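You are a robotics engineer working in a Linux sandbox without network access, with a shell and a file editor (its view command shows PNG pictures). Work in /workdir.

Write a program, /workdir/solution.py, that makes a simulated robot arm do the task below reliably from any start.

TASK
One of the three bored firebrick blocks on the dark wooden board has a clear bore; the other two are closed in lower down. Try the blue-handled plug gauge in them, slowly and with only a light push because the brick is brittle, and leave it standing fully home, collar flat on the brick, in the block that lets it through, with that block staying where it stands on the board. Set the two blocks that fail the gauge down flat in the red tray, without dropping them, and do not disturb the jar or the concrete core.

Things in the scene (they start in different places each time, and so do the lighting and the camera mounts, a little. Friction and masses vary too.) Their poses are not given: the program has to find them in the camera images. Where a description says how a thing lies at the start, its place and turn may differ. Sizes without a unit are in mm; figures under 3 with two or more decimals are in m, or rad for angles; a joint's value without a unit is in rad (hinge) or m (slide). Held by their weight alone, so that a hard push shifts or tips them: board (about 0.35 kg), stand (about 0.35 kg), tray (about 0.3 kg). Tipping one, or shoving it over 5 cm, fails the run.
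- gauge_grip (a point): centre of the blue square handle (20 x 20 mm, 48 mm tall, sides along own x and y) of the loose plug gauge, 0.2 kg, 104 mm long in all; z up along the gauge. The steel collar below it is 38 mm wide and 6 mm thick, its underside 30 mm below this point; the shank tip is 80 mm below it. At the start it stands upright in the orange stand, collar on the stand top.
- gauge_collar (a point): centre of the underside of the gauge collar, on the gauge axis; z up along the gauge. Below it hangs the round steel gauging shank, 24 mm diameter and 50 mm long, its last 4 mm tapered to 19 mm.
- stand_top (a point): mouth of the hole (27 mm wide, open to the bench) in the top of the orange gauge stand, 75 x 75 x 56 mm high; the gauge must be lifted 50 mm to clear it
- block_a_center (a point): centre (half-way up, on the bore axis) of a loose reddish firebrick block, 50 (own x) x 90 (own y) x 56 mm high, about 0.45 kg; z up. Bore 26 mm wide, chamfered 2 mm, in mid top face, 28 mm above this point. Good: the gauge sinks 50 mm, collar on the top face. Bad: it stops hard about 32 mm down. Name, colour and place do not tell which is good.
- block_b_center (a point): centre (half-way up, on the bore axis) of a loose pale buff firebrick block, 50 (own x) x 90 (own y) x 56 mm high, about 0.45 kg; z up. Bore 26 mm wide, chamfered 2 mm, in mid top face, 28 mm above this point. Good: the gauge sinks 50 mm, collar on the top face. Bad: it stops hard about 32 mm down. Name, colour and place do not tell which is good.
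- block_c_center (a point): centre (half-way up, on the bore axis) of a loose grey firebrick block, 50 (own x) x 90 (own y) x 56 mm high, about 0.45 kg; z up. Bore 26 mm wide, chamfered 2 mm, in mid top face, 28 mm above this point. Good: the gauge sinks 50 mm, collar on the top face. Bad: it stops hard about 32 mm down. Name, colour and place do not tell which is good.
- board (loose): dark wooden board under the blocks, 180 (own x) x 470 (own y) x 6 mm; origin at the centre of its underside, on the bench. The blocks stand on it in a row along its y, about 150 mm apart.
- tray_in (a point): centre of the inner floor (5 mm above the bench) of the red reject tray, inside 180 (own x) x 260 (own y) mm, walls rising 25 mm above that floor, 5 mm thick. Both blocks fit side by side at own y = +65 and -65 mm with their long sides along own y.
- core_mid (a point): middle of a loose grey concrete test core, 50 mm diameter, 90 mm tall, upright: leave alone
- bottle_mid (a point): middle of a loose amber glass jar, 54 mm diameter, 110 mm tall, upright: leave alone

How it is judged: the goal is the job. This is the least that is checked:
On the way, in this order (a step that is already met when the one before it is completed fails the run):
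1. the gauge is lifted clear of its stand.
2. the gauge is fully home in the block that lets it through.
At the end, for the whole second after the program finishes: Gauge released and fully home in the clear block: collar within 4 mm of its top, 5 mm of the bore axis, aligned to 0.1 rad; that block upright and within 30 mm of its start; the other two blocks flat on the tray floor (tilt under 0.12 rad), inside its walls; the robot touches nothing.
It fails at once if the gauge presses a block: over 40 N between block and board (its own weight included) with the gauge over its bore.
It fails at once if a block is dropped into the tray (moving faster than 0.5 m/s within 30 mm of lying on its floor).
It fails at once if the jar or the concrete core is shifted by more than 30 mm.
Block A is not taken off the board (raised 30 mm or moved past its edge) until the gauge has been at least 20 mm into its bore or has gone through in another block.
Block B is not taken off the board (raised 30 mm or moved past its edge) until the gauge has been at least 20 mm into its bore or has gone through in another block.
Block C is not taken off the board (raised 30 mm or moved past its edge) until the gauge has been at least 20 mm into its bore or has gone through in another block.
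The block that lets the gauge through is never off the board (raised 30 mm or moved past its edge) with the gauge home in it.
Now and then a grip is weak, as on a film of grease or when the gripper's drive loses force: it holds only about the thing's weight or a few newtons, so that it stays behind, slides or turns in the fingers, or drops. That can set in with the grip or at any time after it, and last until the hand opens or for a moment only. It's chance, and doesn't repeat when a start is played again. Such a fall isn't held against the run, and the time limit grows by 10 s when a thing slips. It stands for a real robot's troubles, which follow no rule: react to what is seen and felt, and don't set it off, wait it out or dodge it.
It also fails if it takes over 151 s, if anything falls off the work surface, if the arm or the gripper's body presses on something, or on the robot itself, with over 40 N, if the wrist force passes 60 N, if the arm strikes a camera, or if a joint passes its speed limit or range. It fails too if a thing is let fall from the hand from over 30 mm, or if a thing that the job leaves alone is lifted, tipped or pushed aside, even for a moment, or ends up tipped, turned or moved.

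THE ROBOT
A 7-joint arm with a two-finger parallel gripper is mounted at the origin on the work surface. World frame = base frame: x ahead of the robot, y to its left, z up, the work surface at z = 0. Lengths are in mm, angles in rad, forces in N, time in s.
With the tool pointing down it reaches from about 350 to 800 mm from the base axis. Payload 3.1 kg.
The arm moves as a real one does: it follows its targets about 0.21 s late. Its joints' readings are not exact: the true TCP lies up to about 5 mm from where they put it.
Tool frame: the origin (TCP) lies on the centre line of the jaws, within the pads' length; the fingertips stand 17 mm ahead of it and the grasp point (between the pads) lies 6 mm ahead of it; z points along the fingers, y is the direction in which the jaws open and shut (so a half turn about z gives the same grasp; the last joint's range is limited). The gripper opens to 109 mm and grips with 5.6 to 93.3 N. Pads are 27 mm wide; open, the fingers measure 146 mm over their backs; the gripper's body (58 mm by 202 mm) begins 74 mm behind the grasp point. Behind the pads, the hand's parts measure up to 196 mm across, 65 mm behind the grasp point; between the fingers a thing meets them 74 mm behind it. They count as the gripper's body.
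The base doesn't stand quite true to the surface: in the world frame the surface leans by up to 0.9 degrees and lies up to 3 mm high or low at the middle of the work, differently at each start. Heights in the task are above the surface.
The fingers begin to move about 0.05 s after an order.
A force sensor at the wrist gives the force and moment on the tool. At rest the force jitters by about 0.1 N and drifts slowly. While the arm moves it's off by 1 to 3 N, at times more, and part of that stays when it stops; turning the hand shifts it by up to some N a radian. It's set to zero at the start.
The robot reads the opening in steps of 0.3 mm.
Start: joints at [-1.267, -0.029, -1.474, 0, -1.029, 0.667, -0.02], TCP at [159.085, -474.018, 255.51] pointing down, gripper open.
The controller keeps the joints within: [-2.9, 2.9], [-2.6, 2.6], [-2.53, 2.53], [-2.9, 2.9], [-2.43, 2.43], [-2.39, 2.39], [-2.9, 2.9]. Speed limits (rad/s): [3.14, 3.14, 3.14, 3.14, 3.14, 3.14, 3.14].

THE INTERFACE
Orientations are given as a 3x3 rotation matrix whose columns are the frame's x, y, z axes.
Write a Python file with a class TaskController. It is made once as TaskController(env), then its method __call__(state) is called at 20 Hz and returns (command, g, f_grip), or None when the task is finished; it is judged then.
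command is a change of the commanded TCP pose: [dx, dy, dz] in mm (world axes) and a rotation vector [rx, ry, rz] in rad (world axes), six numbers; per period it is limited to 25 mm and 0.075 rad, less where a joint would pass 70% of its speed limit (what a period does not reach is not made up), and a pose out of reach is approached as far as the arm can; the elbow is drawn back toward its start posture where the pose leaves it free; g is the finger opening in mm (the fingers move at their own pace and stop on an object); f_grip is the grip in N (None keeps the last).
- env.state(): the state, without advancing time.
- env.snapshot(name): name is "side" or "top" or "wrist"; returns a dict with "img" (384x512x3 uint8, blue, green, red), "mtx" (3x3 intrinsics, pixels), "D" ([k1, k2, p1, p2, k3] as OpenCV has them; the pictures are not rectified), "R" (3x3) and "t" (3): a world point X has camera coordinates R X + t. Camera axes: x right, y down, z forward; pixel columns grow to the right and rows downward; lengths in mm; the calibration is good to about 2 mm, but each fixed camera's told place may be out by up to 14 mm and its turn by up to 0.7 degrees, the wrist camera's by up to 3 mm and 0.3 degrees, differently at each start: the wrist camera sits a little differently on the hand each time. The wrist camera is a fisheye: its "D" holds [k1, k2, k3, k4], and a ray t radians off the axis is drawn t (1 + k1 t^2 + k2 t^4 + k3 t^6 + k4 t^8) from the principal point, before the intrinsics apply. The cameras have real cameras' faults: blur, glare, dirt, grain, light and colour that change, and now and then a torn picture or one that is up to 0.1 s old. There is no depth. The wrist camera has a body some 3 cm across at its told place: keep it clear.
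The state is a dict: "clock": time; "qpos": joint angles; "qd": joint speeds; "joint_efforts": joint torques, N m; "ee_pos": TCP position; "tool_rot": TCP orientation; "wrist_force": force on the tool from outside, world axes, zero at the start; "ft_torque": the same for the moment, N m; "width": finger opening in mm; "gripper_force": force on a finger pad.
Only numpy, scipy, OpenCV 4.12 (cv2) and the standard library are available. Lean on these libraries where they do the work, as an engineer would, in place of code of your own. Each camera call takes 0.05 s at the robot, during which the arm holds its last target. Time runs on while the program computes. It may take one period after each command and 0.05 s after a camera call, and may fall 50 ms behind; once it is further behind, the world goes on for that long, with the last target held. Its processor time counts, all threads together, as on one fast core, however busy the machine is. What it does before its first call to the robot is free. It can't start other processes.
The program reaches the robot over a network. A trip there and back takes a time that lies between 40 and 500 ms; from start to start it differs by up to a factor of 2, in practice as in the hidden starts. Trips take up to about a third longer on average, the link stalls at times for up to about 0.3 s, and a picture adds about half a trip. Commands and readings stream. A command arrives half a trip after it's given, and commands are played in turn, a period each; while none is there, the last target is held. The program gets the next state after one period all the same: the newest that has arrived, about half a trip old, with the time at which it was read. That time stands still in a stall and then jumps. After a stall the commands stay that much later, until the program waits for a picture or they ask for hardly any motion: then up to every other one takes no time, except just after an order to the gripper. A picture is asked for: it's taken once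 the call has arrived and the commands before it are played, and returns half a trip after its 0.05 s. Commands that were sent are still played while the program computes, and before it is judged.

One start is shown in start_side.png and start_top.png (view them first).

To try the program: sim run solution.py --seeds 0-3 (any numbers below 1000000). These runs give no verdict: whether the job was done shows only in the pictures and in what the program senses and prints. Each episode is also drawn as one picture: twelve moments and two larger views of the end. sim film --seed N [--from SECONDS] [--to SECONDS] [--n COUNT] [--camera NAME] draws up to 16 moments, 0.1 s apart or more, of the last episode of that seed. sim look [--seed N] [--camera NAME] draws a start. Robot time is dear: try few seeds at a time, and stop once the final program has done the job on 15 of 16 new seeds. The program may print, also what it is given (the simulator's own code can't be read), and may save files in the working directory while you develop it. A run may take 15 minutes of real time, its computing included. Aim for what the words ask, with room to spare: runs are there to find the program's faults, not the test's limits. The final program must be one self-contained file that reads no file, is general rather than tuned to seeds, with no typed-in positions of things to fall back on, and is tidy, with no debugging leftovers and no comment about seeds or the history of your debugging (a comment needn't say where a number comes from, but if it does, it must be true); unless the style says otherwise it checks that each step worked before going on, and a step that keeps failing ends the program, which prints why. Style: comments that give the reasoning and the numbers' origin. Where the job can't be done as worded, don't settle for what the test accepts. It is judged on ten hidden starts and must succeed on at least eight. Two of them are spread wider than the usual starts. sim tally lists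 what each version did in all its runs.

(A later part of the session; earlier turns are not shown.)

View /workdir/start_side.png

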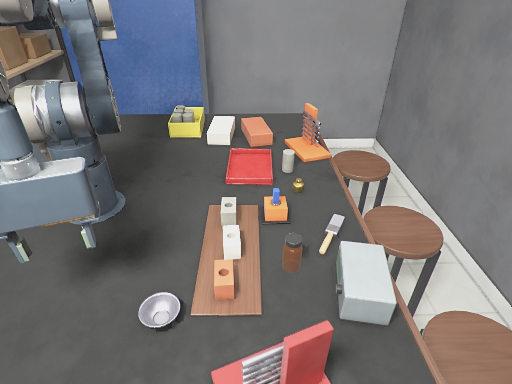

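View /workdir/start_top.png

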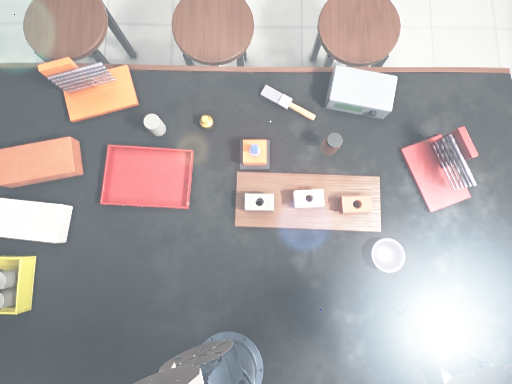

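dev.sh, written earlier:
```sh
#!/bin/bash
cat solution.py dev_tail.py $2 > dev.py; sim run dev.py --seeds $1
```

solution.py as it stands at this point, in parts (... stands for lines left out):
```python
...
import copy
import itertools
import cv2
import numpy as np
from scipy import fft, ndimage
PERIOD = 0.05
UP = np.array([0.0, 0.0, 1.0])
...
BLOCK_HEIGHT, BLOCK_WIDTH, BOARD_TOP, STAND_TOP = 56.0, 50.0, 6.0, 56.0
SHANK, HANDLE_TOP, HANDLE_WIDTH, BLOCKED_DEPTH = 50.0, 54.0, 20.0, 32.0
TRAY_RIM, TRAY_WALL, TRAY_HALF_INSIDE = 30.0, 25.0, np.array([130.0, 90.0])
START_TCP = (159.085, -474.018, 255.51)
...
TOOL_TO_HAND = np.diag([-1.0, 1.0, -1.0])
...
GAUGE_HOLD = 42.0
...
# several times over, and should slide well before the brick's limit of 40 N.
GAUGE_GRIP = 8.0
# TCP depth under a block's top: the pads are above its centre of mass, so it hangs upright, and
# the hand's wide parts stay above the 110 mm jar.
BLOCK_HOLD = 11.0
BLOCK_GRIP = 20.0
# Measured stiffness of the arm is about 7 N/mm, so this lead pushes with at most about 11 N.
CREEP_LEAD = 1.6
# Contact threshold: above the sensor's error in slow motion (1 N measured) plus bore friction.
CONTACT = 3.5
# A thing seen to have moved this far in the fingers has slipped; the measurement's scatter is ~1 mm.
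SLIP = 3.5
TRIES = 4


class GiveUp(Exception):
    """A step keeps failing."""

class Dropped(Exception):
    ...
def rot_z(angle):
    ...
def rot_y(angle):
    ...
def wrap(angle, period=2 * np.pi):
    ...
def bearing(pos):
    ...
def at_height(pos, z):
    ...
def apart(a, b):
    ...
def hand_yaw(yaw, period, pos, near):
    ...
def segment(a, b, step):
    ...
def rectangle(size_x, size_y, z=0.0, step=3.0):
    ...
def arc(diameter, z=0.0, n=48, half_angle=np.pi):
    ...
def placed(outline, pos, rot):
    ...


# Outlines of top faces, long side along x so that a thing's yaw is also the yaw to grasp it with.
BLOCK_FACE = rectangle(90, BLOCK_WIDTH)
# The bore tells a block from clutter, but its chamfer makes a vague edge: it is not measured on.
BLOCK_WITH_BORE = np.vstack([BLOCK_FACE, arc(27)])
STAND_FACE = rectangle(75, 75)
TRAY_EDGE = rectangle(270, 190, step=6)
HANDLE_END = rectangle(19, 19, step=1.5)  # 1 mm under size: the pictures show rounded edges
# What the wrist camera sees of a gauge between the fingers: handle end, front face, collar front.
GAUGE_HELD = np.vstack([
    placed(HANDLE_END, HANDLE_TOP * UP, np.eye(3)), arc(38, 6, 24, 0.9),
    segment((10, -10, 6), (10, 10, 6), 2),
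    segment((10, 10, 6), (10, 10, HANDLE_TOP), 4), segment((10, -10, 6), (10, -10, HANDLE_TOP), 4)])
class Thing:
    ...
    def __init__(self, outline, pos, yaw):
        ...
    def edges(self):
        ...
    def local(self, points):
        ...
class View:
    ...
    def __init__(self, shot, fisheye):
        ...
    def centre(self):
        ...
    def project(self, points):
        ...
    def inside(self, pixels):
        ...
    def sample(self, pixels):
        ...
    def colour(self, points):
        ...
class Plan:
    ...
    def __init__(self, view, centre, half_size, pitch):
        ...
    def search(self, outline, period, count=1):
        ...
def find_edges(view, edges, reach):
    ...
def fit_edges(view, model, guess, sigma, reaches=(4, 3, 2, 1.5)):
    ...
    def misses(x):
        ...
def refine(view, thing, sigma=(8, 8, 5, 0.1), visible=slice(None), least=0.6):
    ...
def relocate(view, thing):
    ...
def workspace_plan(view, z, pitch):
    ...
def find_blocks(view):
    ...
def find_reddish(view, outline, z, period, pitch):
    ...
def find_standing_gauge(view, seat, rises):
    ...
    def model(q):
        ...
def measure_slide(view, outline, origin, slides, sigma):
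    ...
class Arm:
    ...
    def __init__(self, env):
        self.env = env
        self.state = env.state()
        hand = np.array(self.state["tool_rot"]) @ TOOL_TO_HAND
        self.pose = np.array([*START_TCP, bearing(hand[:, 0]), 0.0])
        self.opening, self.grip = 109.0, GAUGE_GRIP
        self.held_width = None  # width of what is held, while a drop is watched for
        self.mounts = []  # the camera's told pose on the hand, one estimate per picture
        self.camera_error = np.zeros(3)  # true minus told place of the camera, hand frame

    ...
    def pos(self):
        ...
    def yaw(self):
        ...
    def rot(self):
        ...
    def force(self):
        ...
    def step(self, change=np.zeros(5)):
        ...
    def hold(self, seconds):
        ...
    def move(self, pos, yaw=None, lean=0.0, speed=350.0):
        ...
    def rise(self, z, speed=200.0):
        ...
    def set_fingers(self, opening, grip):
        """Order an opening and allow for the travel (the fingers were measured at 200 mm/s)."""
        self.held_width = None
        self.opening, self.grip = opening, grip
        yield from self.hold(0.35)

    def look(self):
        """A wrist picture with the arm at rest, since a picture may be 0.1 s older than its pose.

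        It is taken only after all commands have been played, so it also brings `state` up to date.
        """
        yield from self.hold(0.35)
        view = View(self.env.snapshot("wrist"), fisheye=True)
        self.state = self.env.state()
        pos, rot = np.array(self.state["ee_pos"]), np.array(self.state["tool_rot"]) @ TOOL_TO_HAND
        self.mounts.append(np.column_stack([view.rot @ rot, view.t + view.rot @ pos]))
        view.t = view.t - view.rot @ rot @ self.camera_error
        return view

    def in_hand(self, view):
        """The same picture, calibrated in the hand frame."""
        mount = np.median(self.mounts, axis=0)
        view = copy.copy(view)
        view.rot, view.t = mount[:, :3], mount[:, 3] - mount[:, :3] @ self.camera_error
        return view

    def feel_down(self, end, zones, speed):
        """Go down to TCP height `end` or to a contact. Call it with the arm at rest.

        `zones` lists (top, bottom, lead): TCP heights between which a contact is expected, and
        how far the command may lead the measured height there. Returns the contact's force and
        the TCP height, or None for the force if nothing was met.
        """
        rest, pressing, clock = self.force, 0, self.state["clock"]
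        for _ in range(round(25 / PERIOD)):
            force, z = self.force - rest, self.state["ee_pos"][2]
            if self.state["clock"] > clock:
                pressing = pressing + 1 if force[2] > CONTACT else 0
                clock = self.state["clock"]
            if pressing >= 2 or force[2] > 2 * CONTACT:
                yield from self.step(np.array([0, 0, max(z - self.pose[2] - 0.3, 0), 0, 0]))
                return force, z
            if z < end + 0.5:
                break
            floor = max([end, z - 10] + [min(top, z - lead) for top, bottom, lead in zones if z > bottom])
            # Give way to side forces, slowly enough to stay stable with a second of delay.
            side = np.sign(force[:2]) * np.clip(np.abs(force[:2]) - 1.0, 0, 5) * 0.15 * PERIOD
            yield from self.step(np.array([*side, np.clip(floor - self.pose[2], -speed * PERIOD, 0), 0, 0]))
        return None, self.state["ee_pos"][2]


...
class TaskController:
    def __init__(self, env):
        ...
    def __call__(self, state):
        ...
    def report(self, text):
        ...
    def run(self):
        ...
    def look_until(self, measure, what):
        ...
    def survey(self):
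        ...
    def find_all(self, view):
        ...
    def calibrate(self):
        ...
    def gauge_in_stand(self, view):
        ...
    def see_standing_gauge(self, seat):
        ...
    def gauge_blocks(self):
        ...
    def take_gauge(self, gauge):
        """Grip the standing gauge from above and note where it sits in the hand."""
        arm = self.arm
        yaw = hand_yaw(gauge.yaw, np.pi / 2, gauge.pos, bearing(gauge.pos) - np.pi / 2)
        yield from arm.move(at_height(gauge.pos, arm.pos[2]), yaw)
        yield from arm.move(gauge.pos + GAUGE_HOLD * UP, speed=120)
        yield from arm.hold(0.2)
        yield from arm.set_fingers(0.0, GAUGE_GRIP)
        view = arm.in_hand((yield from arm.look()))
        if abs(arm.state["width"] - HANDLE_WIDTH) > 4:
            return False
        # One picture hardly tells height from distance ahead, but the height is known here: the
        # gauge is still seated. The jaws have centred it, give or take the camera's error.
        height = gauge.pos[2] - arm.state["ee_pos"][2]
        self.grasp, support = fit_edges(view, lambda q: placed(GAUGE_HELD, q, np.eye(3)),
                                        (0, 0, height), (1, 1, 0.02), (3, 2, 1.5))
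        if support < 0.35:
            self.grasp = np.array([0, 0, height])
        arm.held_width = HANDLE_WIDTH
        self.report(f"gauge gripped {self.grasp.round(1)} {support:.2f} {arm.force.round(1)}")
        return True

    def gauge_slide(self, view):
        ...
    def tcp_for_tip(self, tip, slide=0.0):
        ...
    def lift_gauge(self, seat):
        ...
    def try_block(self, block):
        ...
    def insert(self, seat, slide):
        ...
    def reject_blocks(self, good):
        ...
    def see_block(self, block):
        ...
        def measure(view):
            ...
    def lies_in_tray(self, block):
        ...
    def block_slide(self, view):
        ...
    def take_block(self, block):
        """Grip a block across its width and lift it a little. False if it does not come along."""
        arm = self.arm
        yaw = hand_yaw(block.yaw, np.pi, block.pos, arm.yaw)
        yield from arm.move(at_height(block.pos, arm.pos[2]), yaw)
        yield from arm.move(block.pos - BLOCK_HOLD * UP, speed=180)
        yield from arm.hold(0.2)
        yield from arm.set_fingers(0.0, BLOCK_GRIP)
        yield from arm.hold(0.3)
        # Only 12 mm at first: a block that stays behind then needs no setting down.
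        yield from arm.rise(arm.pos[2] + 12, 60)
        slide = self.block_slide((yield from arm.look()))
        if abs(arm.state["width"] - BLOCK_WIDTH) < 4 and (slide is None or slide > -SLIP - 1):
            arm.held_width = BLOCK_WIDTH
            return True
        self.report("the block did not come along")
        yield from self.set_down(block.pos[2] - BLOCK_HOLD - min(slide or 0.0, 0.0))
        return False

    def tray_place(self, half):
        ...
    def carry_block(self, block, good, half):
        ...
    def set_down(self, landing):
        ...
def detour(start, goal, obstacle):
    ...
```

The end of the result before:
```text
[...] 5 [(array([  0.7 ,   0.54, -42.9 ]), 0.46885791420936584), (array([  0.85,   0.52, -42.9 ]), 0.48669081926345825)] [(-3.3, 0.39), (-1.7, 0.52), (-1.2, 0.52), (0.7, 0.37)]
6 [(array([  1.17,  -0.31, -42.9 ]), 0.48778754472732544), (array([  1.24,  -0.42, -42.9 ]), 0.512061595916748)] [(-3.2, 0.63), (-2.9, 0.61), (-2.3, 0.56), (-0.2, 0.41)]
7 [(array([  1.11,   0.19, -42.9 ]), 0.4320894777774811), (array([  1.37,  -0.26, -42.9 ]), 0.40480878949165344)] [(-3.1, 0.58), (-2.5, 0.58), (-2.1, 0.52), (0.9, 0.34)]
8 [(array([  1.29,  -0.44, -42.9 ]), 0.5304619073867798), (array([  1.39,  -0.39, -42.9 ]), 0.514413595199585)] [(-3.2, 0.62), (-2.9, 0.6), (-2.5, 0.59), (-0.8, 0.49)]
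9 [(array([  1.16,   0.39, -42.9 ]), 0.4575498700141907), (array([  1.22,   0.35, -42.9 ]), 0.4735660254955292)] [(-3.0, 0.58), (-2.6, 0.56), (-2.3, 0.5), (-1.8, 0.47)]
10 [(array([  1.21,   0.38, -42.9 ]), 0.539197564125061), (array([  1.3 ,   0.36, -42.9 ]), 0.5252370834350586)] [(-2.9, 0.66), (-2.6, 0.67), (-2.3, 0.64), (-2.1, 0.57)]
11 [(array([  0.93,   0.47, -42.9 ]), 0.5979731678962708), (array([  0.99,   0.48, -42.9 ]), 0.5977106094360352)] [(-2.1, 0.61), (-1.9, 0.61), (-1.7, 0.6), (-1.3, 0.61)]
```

```bash
cd /workdir; python3 - <<'E'
s=open('solution.py').read()
def rep(a,b):
    global s
    assert s.count(a)==1,a
    s=s.replace(a,b)
rep('''        self.state = env.state()
        hand = np.array(self.state["tool_rot"]) @ TOOL_TO_HAND
''','''        # The camera's told pose on the hand, taken while the arm still stands dead still.
        shot = env.snapshot("wrist")
        self.state = env.state()
        hand = np.array(self.state["tool_rot"]) @ TOOL_TO_HAND
        self.mount = shot["R"] @ hand, shot["t"] + shot["R"] @ self.state["ee_pos"]
''')
rep('''        self.mounts = []  # the camera's told pose on the hand, one estimate per picture
''','')
rep('''        pos, rot = np.array(self.state["ee_pos"]), np.array(self.state["tool_rot"]) @ TOOL_TO_HAND
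        self.mounts.append(np.column_stack([view.rot @ rot, view.t + view.rot @ pos]))
        view.t = view.t - view.rot @ rot @ self.camera_error
''','''        view.t = view.t - self.mount[0] @ self.camera_error
''')
rep('''        mount = np.median(self.mounts, axis=0)
''','')
rep("view.rot, view.t = mount[:, :3], mount[:, 3] - mount[:, :3] @ self.camera_error","view.rot, view.t = self.mount[0], self.mount[1] - self.mount[0] @ self.camera_error")
rep('''        yield from self.hold(0.35)
        view =''','''        yield from self.hold(0.55)
        view =''')
rep("TRAY_EDGE = rectangle(270, 190, step=6)","TRAY_EDGE = rectangle(268, 188, step=6)  # 2 mm under size: the rim is rounded")
rep("max(z - self.pose[2] - 0.3, 0)","z + 0.8 - self.pose[2]")
rep("CREEP_LEAD = 1.6","CREEP_LEAD = 1.4")
rep("SLIP = 3.5","SLIP = 4.5")
s=s.replace("arm.hold(0.2)","arm.hold(0.45)")
open('solution.py','w').write(s)
E
./dev.sh 11-14
```

```text
seed 11: ran (121.91 s, 0.46 s of it while the program computed)
  peaks (forces smoothed over 0.04 s; joint_speed as a share of its limit): {'wrist_N': 14.37, 'joint_speed': 0.41}
  printed:
      10.0 s  camera error [1.2 0.9]
      13.0 s  gauge gripped [  0.1  -0.2 -42.2] 0.68 [-0.8  0.4  4.3]
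      15.7 s     slide -0.32525017535189704 [-0.2  0.3 -1.6]
      18.0 s     slide -0.5365265334893223 [ 0.1  0.2 -1.8]
      20.1 s     slide -0.4411466811098208 [-0.1 -0.1 -1.8]
      28.5 s     slide 1.4837932080710559 [-1.3 -0.   7.7]
      28.5 s  the gauge went 32.0 mm in [-0.5  0.1  4.7] fix [-0.1  0.  -0. ] gave [ -0.    0.  -31.2]
      28.5 s  this block stops the gauge
      30.8 s     slide 2.7611560051318946 [-0.2  0.2 -1.8]
      32.6 s     slide 1.528300590027854 [-0.2  0.1 -1.7]
      34.8 s     slide -1.5246057763199232 [-0.2  0.4 -1.8]
      48.5 s     slide 2.3048561906280014 [-2.7  0.9  9. ]
      48.5 s  the gauge went 51.4 mm in [-1.6  0.   7.8] fix [-0.1 -0.5  0. ] gave [  0.   -0.  -50.6]
      50.8 s  the gauge stands home
      53.4 s  block at [445.1 -30.9  56.7] 1.65
      57.4 s     block slide -0.43207614975623443 [-0.3  0.  -4.4]
      60.9 s     tray True [ 0.7 -1.6 -0.9]
      60.9 s     block slide -0.7469180624146716 [-0.4  0.2 -4.4]
      68.5 s     landed -9.0 [-1.0549281   0.12362681  5.35417527]
      71.1 s  block at [492.7 269.7  55.2] 1.52
      75.0 s     block slide -1.5699717728972757 [-0.5  0.3 -4.5]
      76.9 s     tray True [-0.4 -4.6  0.4]
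      76.9 s     block slide -1.176096161973799 [-0.3  0.2 -4.5]
      84.6 s     landed -9.5 [-0.27852662 -0.39707069  4.05092883]
      87.3 s  block at [492.5 265.2  55.2] 1.51
      91.2 s     block slide -2.5507475238495605 [-0.6  0.4 -4.5]
      93.0 s     tray True [-0.  -0.7 -0.3]
      93.0 s     block slide -1.7323218410453833 [-0.3  0.  -4.2]
     101.1 s     landed -9.7 [-1.34195385 -0.91874263  7.03492489]
     103.7 s  block at [492.3 264.5  55.2] 1.51
     107.6 s     block slide -1.2269330708613246 [-0.2  0.1 -4.4]
     109.5 s     tray True [-0.   0.   0.1]
     109.5 s     block slide -2.678632281560244 [-0.4 -0.1 -4.6]
     117.7 s     landed -10.7 [-0.97917866 -0.81210959  9.02539439]
     120.3 s  block at [492.9 264.4  55.7] 1.51
     120.3 s  giving up: a block cannot be got into the tray
    d/run_17992187537.pkl
seed 12: ran (95.22 s, 0.43 s of it while the program computed)
  peaks (forces smoothed over 0.04 s; joint_speed as a share of its limit): {'wrist_N': 12.17, 'joint_speed': 0.42}
  printed:
       9.1 s  camera error [-2.1 -0.6]
      12.0 s  gauge gripped [ -0.8  -0.  -42.2] 0.59 [-0.6 -0.2  4.8]
      14.3 s     slide -1.9394165181481782 [-0.3  0.3 -2.1]
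      16.7 s     slide -0.39609515246690563 [ 0.   0.2 -2.2]
      18.6 s     slide 0.12534211764184278 [-0.4  0.1 -2.1]
      26.3 s     slide 1.5618382737159422 [-1.8  0.7  6.4]
      26.3 s  the gauge went 32.6 mm in [-0.9  0.2  4.9] fix [-0.1  0.2  0. ] gave [  0.    0.  -31.8]
      26.3 s  this block stops the gauge
      28.3 s     slide -0.19278752635063512 [-0.3  0.3 -2.2]
      30.1 s     slide -1.5699348610830555 [-0.2  0.4 -2.5]
      31.9 s     slide -2.1629904214297824 [-0.3  0.1 -2.4]
      39.4 s     slide -0.21597870989786117 [-1.9  0.9  7.5]
      39.4 s  the gauge went 32.1 mm in [-0.6  0.3  4.2] fix [-0.4  0.3  0. ] gave [  0.    0.  -31.3]
      39.4 s  this block stops the gauge
      41.4 s     slide 1.6526310090676546 [-0.2  0.6 -2.3]
      43.3 s     slide -1.2686001907656745 [-0.4  0.1 -2.4]
      45.1 s     slide -1.323745828650381 [-0.1  0.5 -2.4]
      56.9 s     slide 1.5242600588766066 [-2.6  1.6  8.7]
      56.9 s  the gauge went 51.3 mm in [-1.3  0.5  5.6] fix [-0.6 -0.2 -0. ] gave [  0.    0.  -50.5]
      59.0 s  the gauge stands home
      61.9 s  block at [429.5  -6.3  62.6] 1.51
      65.5 s     block slide -1.8262913453614527 [-0.4  0.2 -5.1]
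      69.1 s     tray True [ 2.3 -2.3 -3.3]
      69.1 s     block slide -1.1892146612570844 [-0.3  0.4 -5. ]
      73.6 s     landed -2.1 [-0.85346153 -0.27368816  7.18238661]
      76.0 s  block at [528.9 346.3  59.7] 1.50
      76.0 s  a reject lies flat in the tray
      79.7 s  block at [ 463.1 -143.3   64.4] 1.55
      83.2 s     block slide -1.1960994901083133 [-0.4  0.3 -5. ]
      86.8 s     tray True [-0.9  0.   0.2]
      86.8 s     block slide -1.5535207986102044 [-0.2  0.2 -4.8]
      91.2 s     landed -1.7 [-1.33880957e+00  6.61210199e-03  7.75409291e+00]
      93.6 s  block at [518.9 227.   60.3] 1.49
      93.6 s  a reject lies flat in the tray
      93.6 s  done: the gauge is home and both rejects are in the tray
    d/run_17992187233.pkl
seed 13: ran (108.5 s, 0.53 s of it while the program computed)
  peaks (forces smoothed over 0.04 s; joint_speed as a share of its limit): {'wrist_N': 12.11, 'joint_speed': 0.42}
  printed:
       9.7 s  camera error [-1.7  1.4]
      12.4 s  gauge gripped [  0.3   0.5 -42.2] 0.60 [1.  0.7 3.6]
      14.8 s     slide -3.099715858760362 [ 0.4  0.7 -2.9]
      17.0 s     slide -1.0322505747801074 [ 0.7  0.5 -2.5]
      18.9 s     slide -0.15015775417349886 [ 0.3  0.6 -2.6]
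      25.9 s     slide -1.2116142781297157 [-0.6  0.7  6.5]
      25.9 s  the gauge went 30.1 mm in [-0.7  0.1  6.5] fix [-0.3  0.3 -0. ] gave [  0.    0.  -29.3]
      25.9 s  this block stops the gauge
      27.9 s     slide -0.2530687424272955 [ 0.3  0.9 -2.5]
      29.8 s     slide 0.027498478870306542 [ 0.3  0.7 -2.6]
      31.7 s     slide 0.09418821164090474 [ 0.4  0.5 -2.5]
      39.1 s     slide -0.27310115121323264 [-0.4  1.5  6.9]
      39.1 s  the gauge went 31.3 mm in [-0.4  0.9  6.1] fix [-0.2 -0.   0. ] gave [  0.    0.  -30.5]
      39.1 s  this block stops the gauge
      41.1 s     slide -0.3184514382301771 [ 0.5  0.8 -2.8]
      43.0 s     slide -1.1316157050952924 [ 0.3  0.7 -2.6]
      44.8 s     slide -0.9506175534453547 [ 0.1  0.5 -2.7]
      55.2 s     slide -1.0937978748702193 [-1.   1.4  7.5]
      55.2 s  the gauge went 48.1 mm in [-0.3  0.1  4.7] fix [ 0.3 -0.1 -0. ] gave [  0.    0.  -47.3]
      57.3 s  the gauge stands home
      60.2 s  block at [493.   79.4  64.3] 1.50
      63.9 s     block slide 0.6385306148046155 [ 0.3  0.7 -5.3]
      67.2 s     tray True [ 1.2  3.8 -3.7]
      67.2 s     block slide -1.268733601827094 [ 0.2  0.6 -5.2]
      72.0 s     landed -2.5 [-0.82964674 -0.9545208   6.64632549]
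      74.4 s  block at [453.7 397.3  65.4] 1.54
      74.4 s  a reject lies flat in the tray
      78.1 s  block at [530.6 -58.8  65.8] 1.70
      81.8 s     block slide -14.659636961558064 [-1.   0.4 -1.6]
      81.8 s  the block did not come along
      90.2 s     landed -29.6 None
      92.8 s  block at [531.4 -58.9  65.1] 1.70
      96.4 s     block slide -1.2506715680242326 [ 0.4  0.4 -5. ]
      99.9 s     tray True [-1.2 -1.8 -0.5]
      99.9 s     block slide -2.1872729441434604 [ 0.3  0.6 -5. ]
     104.5 s     landed -1.8 [-0.51660559 -0.59890885  8.89448264]
     106.9 s  block at [449.7 275.4  67.1] 1.55
     106.9 s  a reject lies flat in the tray
     106.9 s  done: the gauge is home and both rejects are in the tray
    d/run_17992187551.pkl
seed 14: ran (92.26 s, 0.47 s of it while the program computed)
  peaks (forces smoothed over 0.04 s; joint_speed as a share of its limit): {'wrist_N': 11.01, 'joint_speed': 0.42}
  printed:
      11.2 s  camera error [-0.1 -0. ]
      14.1 s  gauge gripped [  0.5   0.  -42.2] 0.49 [0.1 0.6 4.8]
      16.6 s     slide -1.8755013831076184 [ 0.1  0.1 -2.4]
      18.9 s     slide -2.378180894104993 [ 0.2  0.1 -2.4]
      21.0 s     slide 1.0345265349824615 [ 0.   0.4 -2.2]
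      33.5 s     slide -2.355520486366345 [-1.4  2.   8.1]
      33.5 s  the gauge went 48.7 mm in [-0.4  0.8  5.4] fix [0.2 0.3 0. ] gave [  0.    0.  -47.9]
      35.8 s  the gauge stands home
      38.9 s  block at [434.7 -86.4  61.2] 1.64
      42.7 s     block slide -0.9480544729026867 [ 0.1  0.1 -4.8]
      46.8 s     tray True [1.6 2.2 0.3]
      46.8 s     block slide -1.556324734023672 [-0.1 -0.2 -4.9]
      54.1 s     landed -7.9 [-1.84619701 -0.19229041  7.53523267]
      56.7 s  block at [556.7 327.   58.5] 1.67
      60.5 s     block slide -0.7840894167442318 [ 0.1  0.1 -4.9]
      62.5 s     tray True [ 2.1 -2.4 -5.3]
      62.5 s     block slide -0.8446270349550069 [ 0.2 -0.2 -4.6]
      67.7 s     landed -2.4 [-0.15882863 -1.05559881 14.43885735]
      70.4 s  block at [559.2 324.8  58.3] 1.66
      70.4 s  a reject lies flat in the tray
      74.7 s  block at [ 436.7 -241.1   64. ] 1.43
      78.5 s     block slide -1.504918429062995 [-0.2  0.  -4.9]
      82.8 s     tray True [-0.8 -1.6  0.3]
      82.8 s     block slide -3.129056232556172 [ 0.1 -0.1 -4.9]
      88.0 s     landed -1.9 [-1.26557378  0.37932493  7.58535337]
      90.6 s  block at [569.3 203.9  60.1] 1.66
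      90.6 s  a reject lies flat in the tray
      90.6 s  done: the gauge is home and both rejects are in the tray
    d/run_17992187174.pkl
seed 11 drawn, picture: /workdir/pics/film_8_11.png
seed 12 drawn, picture: /workdir/pics/film_8_12.png
seed 13 drawn, picture: /workdir/pics/film_8_13.png
seed 14 drawn, picture: /workdir/pics/film_8_14.png
4 run
```

```bash
cd /workdir; cat > t4.py <<'E'
from solution import *
import pickle,sys
np.set_printoptions(precision=2,suppress=True)
I=[]
for f,idx in [('d/run_17992187537.pkl',(1,16)),('d/run_17992187174.pkl',(1,12))]:
    l,sh=pickle.load(open(f,'rb'))
    v=View(sh[1][1],True); T=find_reddish(v,TRAY_EDGE,30,np.pi,4.); print(T.pos,T.yaw)
    for i in idx:
        v=View(sh[i][1],True)
        vis=slice(None) if i==1 else (T.edges()[:, :3] - sh[i][2]['ee_pos']) @ -sh[i][2]['tool_rot'][:, 0] > -20
        print(refine(v,T,visible=vis,least=0),T.pos,T.yaw)
        im=cv2.resize(sh[i][1]['img'][:260],None,fx=2,fy=2,interpolation=cv2.INTER_CUBIC)
        for p in v.project(T.edges()[:,:3]): cv2.circle(im,tuple(((p+.5)*2).astype(int).tolist()),1,(0,255,0),-1)
        I.append(im)
cv2.imwrite('m.png',np.vstack([np.hstack(I[:2]),np.hstack(I[2:])]))
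E
python3 t4.py
```

View /workdir/m.png

```text
[488. 212.  30.] 1.5263668122806764
True [489.65 211.45  33.34] 1.5170007898454432
True [489.19 205.99  31.81] 1.512739069527289
[560. 264.  30.] 1.6610462368936771
True [561.25 265.03  34.43] 1.6643015730911253
True [562.79 267.12  34.76] 1.6622231008235702
```

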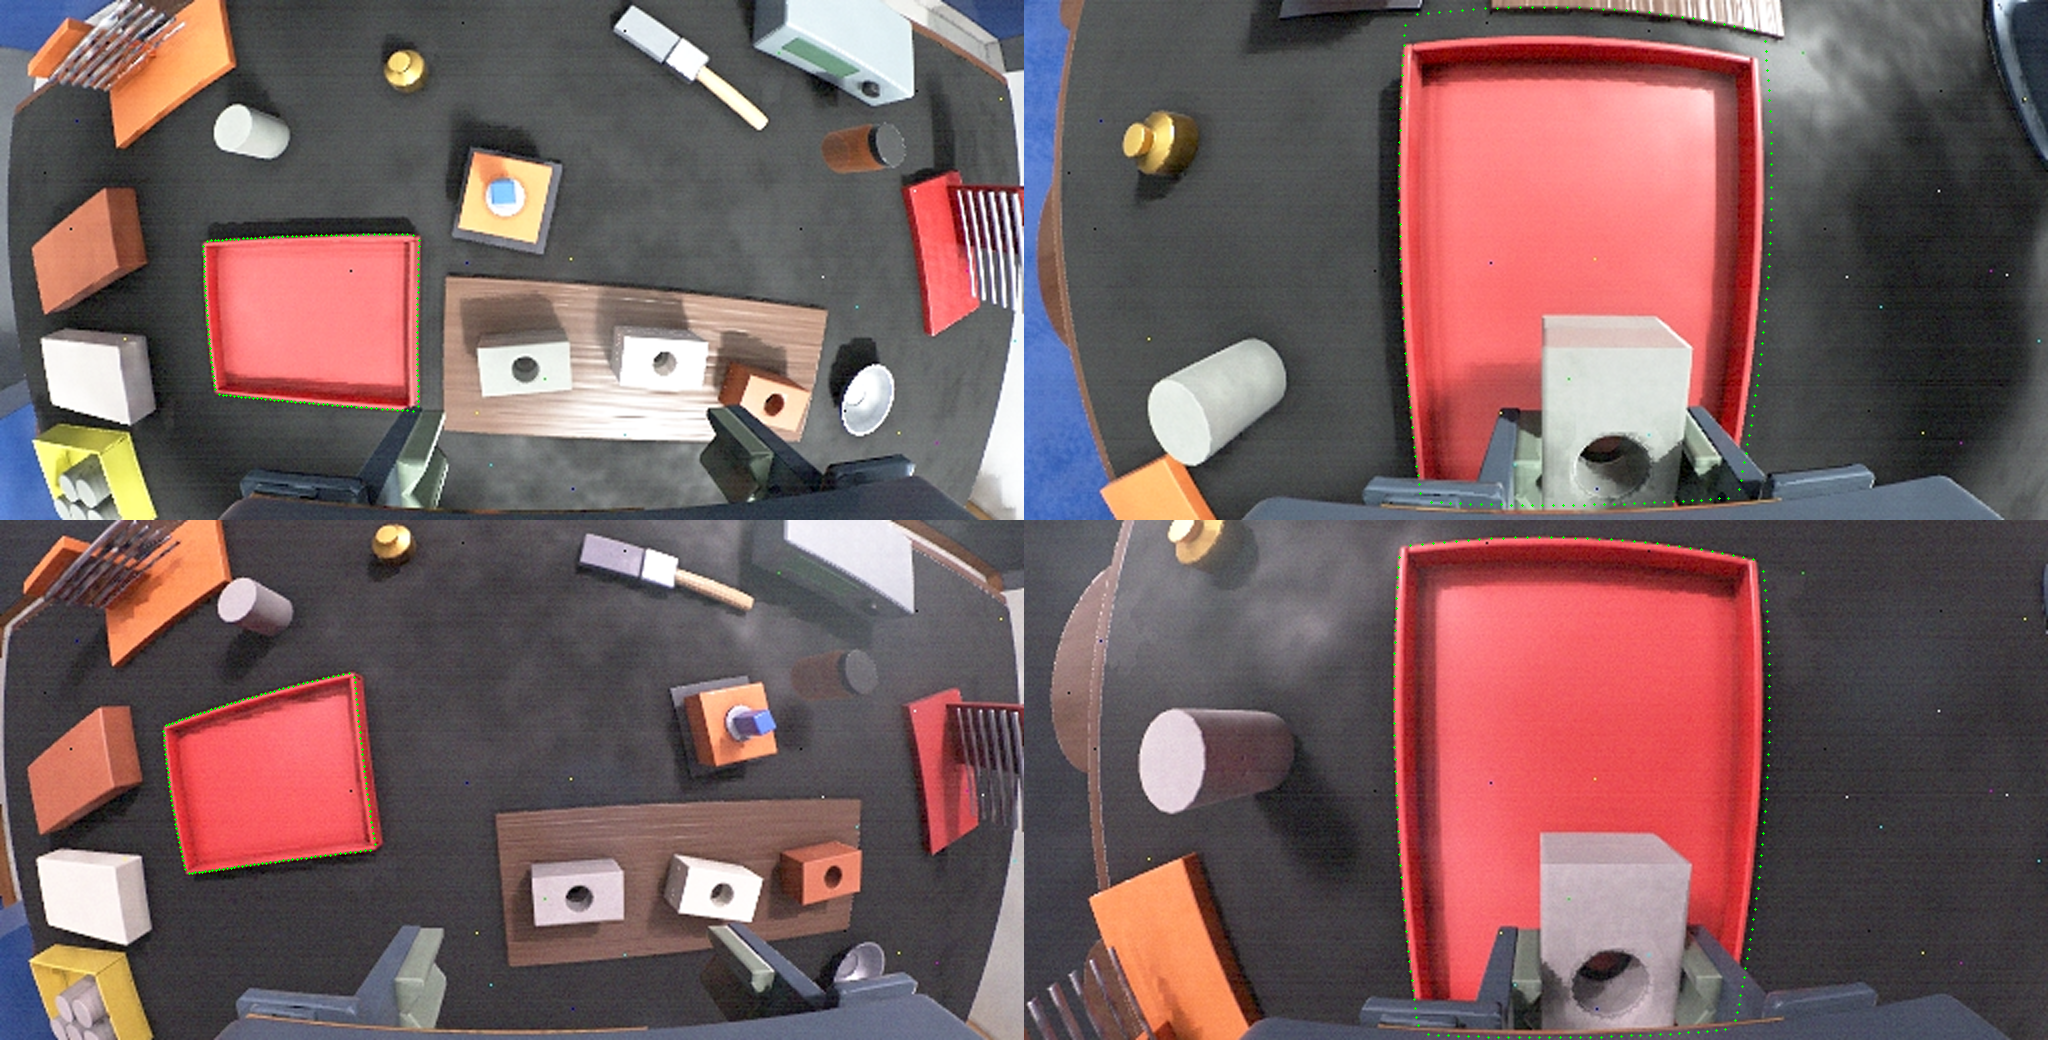

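```bash
cd /workdir; cat > t5.py <<'E'
from solution import *
import pickle,sys
np.set_printoptions(precision=2,suppress=True)
R=[('d/run_17992187537.pkl',(1.2,.9),55.2),('d/run_17992187233.pkl',(-2.1,-.6),59.7),('d/run_17992187551.pkl',(-1.7,1.4),65.4),('d/run_17992187174.pkl',(-.1,0),58.5)]
def red(v):
    v=copy.copy(v); b,g,r=cv2.split(v.img); c=400*(r-g)/(r+g+40); v.img=cv2.merge([c,c,c]); return v
I=[]
for f,e,bz in R:
    l,sh=pickle.load(open(f,'rb'))
    v=View(sh[1][1],True); T0=find_reddish(v,TRAY_EDGE,30,np.pi,4.); print('truth',bz-31,T0.pos)
    for i,(n,d,st) in enumerate(sh):
        if apart(st['ee_pos'],T0.pos)<90 and st['ee_pos'][2]>90 and st['width']<60:
            v=View(d,True); vis=(T0.edges()[:, :3] - st['ee_pos']) @ -st['tool_rot'][:, 0] > -20
            o=TRAY_EDGE[vis]
            print(i,*fit_edges(red(v),lambda q:placed(o,q[:3],rot_z(q[3])),[*T0.pos,T0.yaw],(10,10,8,.05),(14,10,6,3,2)))
    d,st=sh[0][1:]; H=st['tool_rot']@TOOL_TO_HAND; m=d['R']@H,d['t']+d['R']@st['ee_pos']
    for i in (4,5,7,8):
        v=View(sh[i][1],True); v.rot,v.t=m[0],m[1]-m[0]@[*e,0]
        im=cv2.resize(sh[i][1]['img'][178:252,250:320],None,fx=7,fy=7,interpolation=cv2.INTER_CUBIC)
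        for p in v.project(GAUGE_HELD[:,:3]+[0,0,-42.2]): cv2.circle(im,tuple(((p-[250,178]+.5)*7).astype(int).tolist()),1,(0,255,0),-1)
        I.append(im)
cv2.imwrite('m.png',np.vstack([np.hstack(I[i:i+4]) for i in range(0,16,4)]))
E
python3 t5.py
```

View /workdir/m.png

```text
truth 24.200000000000003 [488. 212.  30.]
16 [494.98 223.41  20.97   1.51] 0.9863594770431519
20 [494.98 223.32  21.07   1.51] 0.9864146709442139
24 [494.93 223.47  21.13   1.51] 0.9863889813423157
28 [494.95 223.41  21.08   1.51] 0.9961560964584351
truth 28.700000000000003 [524. 292.  30.]
20 [525.55 286.21  33.52   1.49] 0.9851599335670471
25 [524.01 278.49  33.85   1.5 ] 0.994625449180603
truth 34.400000000000006 [448. 336.  30.]
20 [447.56 332.51  31.65   1.54] 0.9949546456336975
27 [448.73 333.11  23.28   1.54] 0.9945265650749207
truth 27.5 [560. 264.  30.]
12 [564.89 265.02  32.48   1.66] 0.9852391481399536
16 [564.92 264.97  32.43   1.66] 0.9948989748954773
21 [564.21 262.27  32.71   1.66] 0.9774753451347351
```

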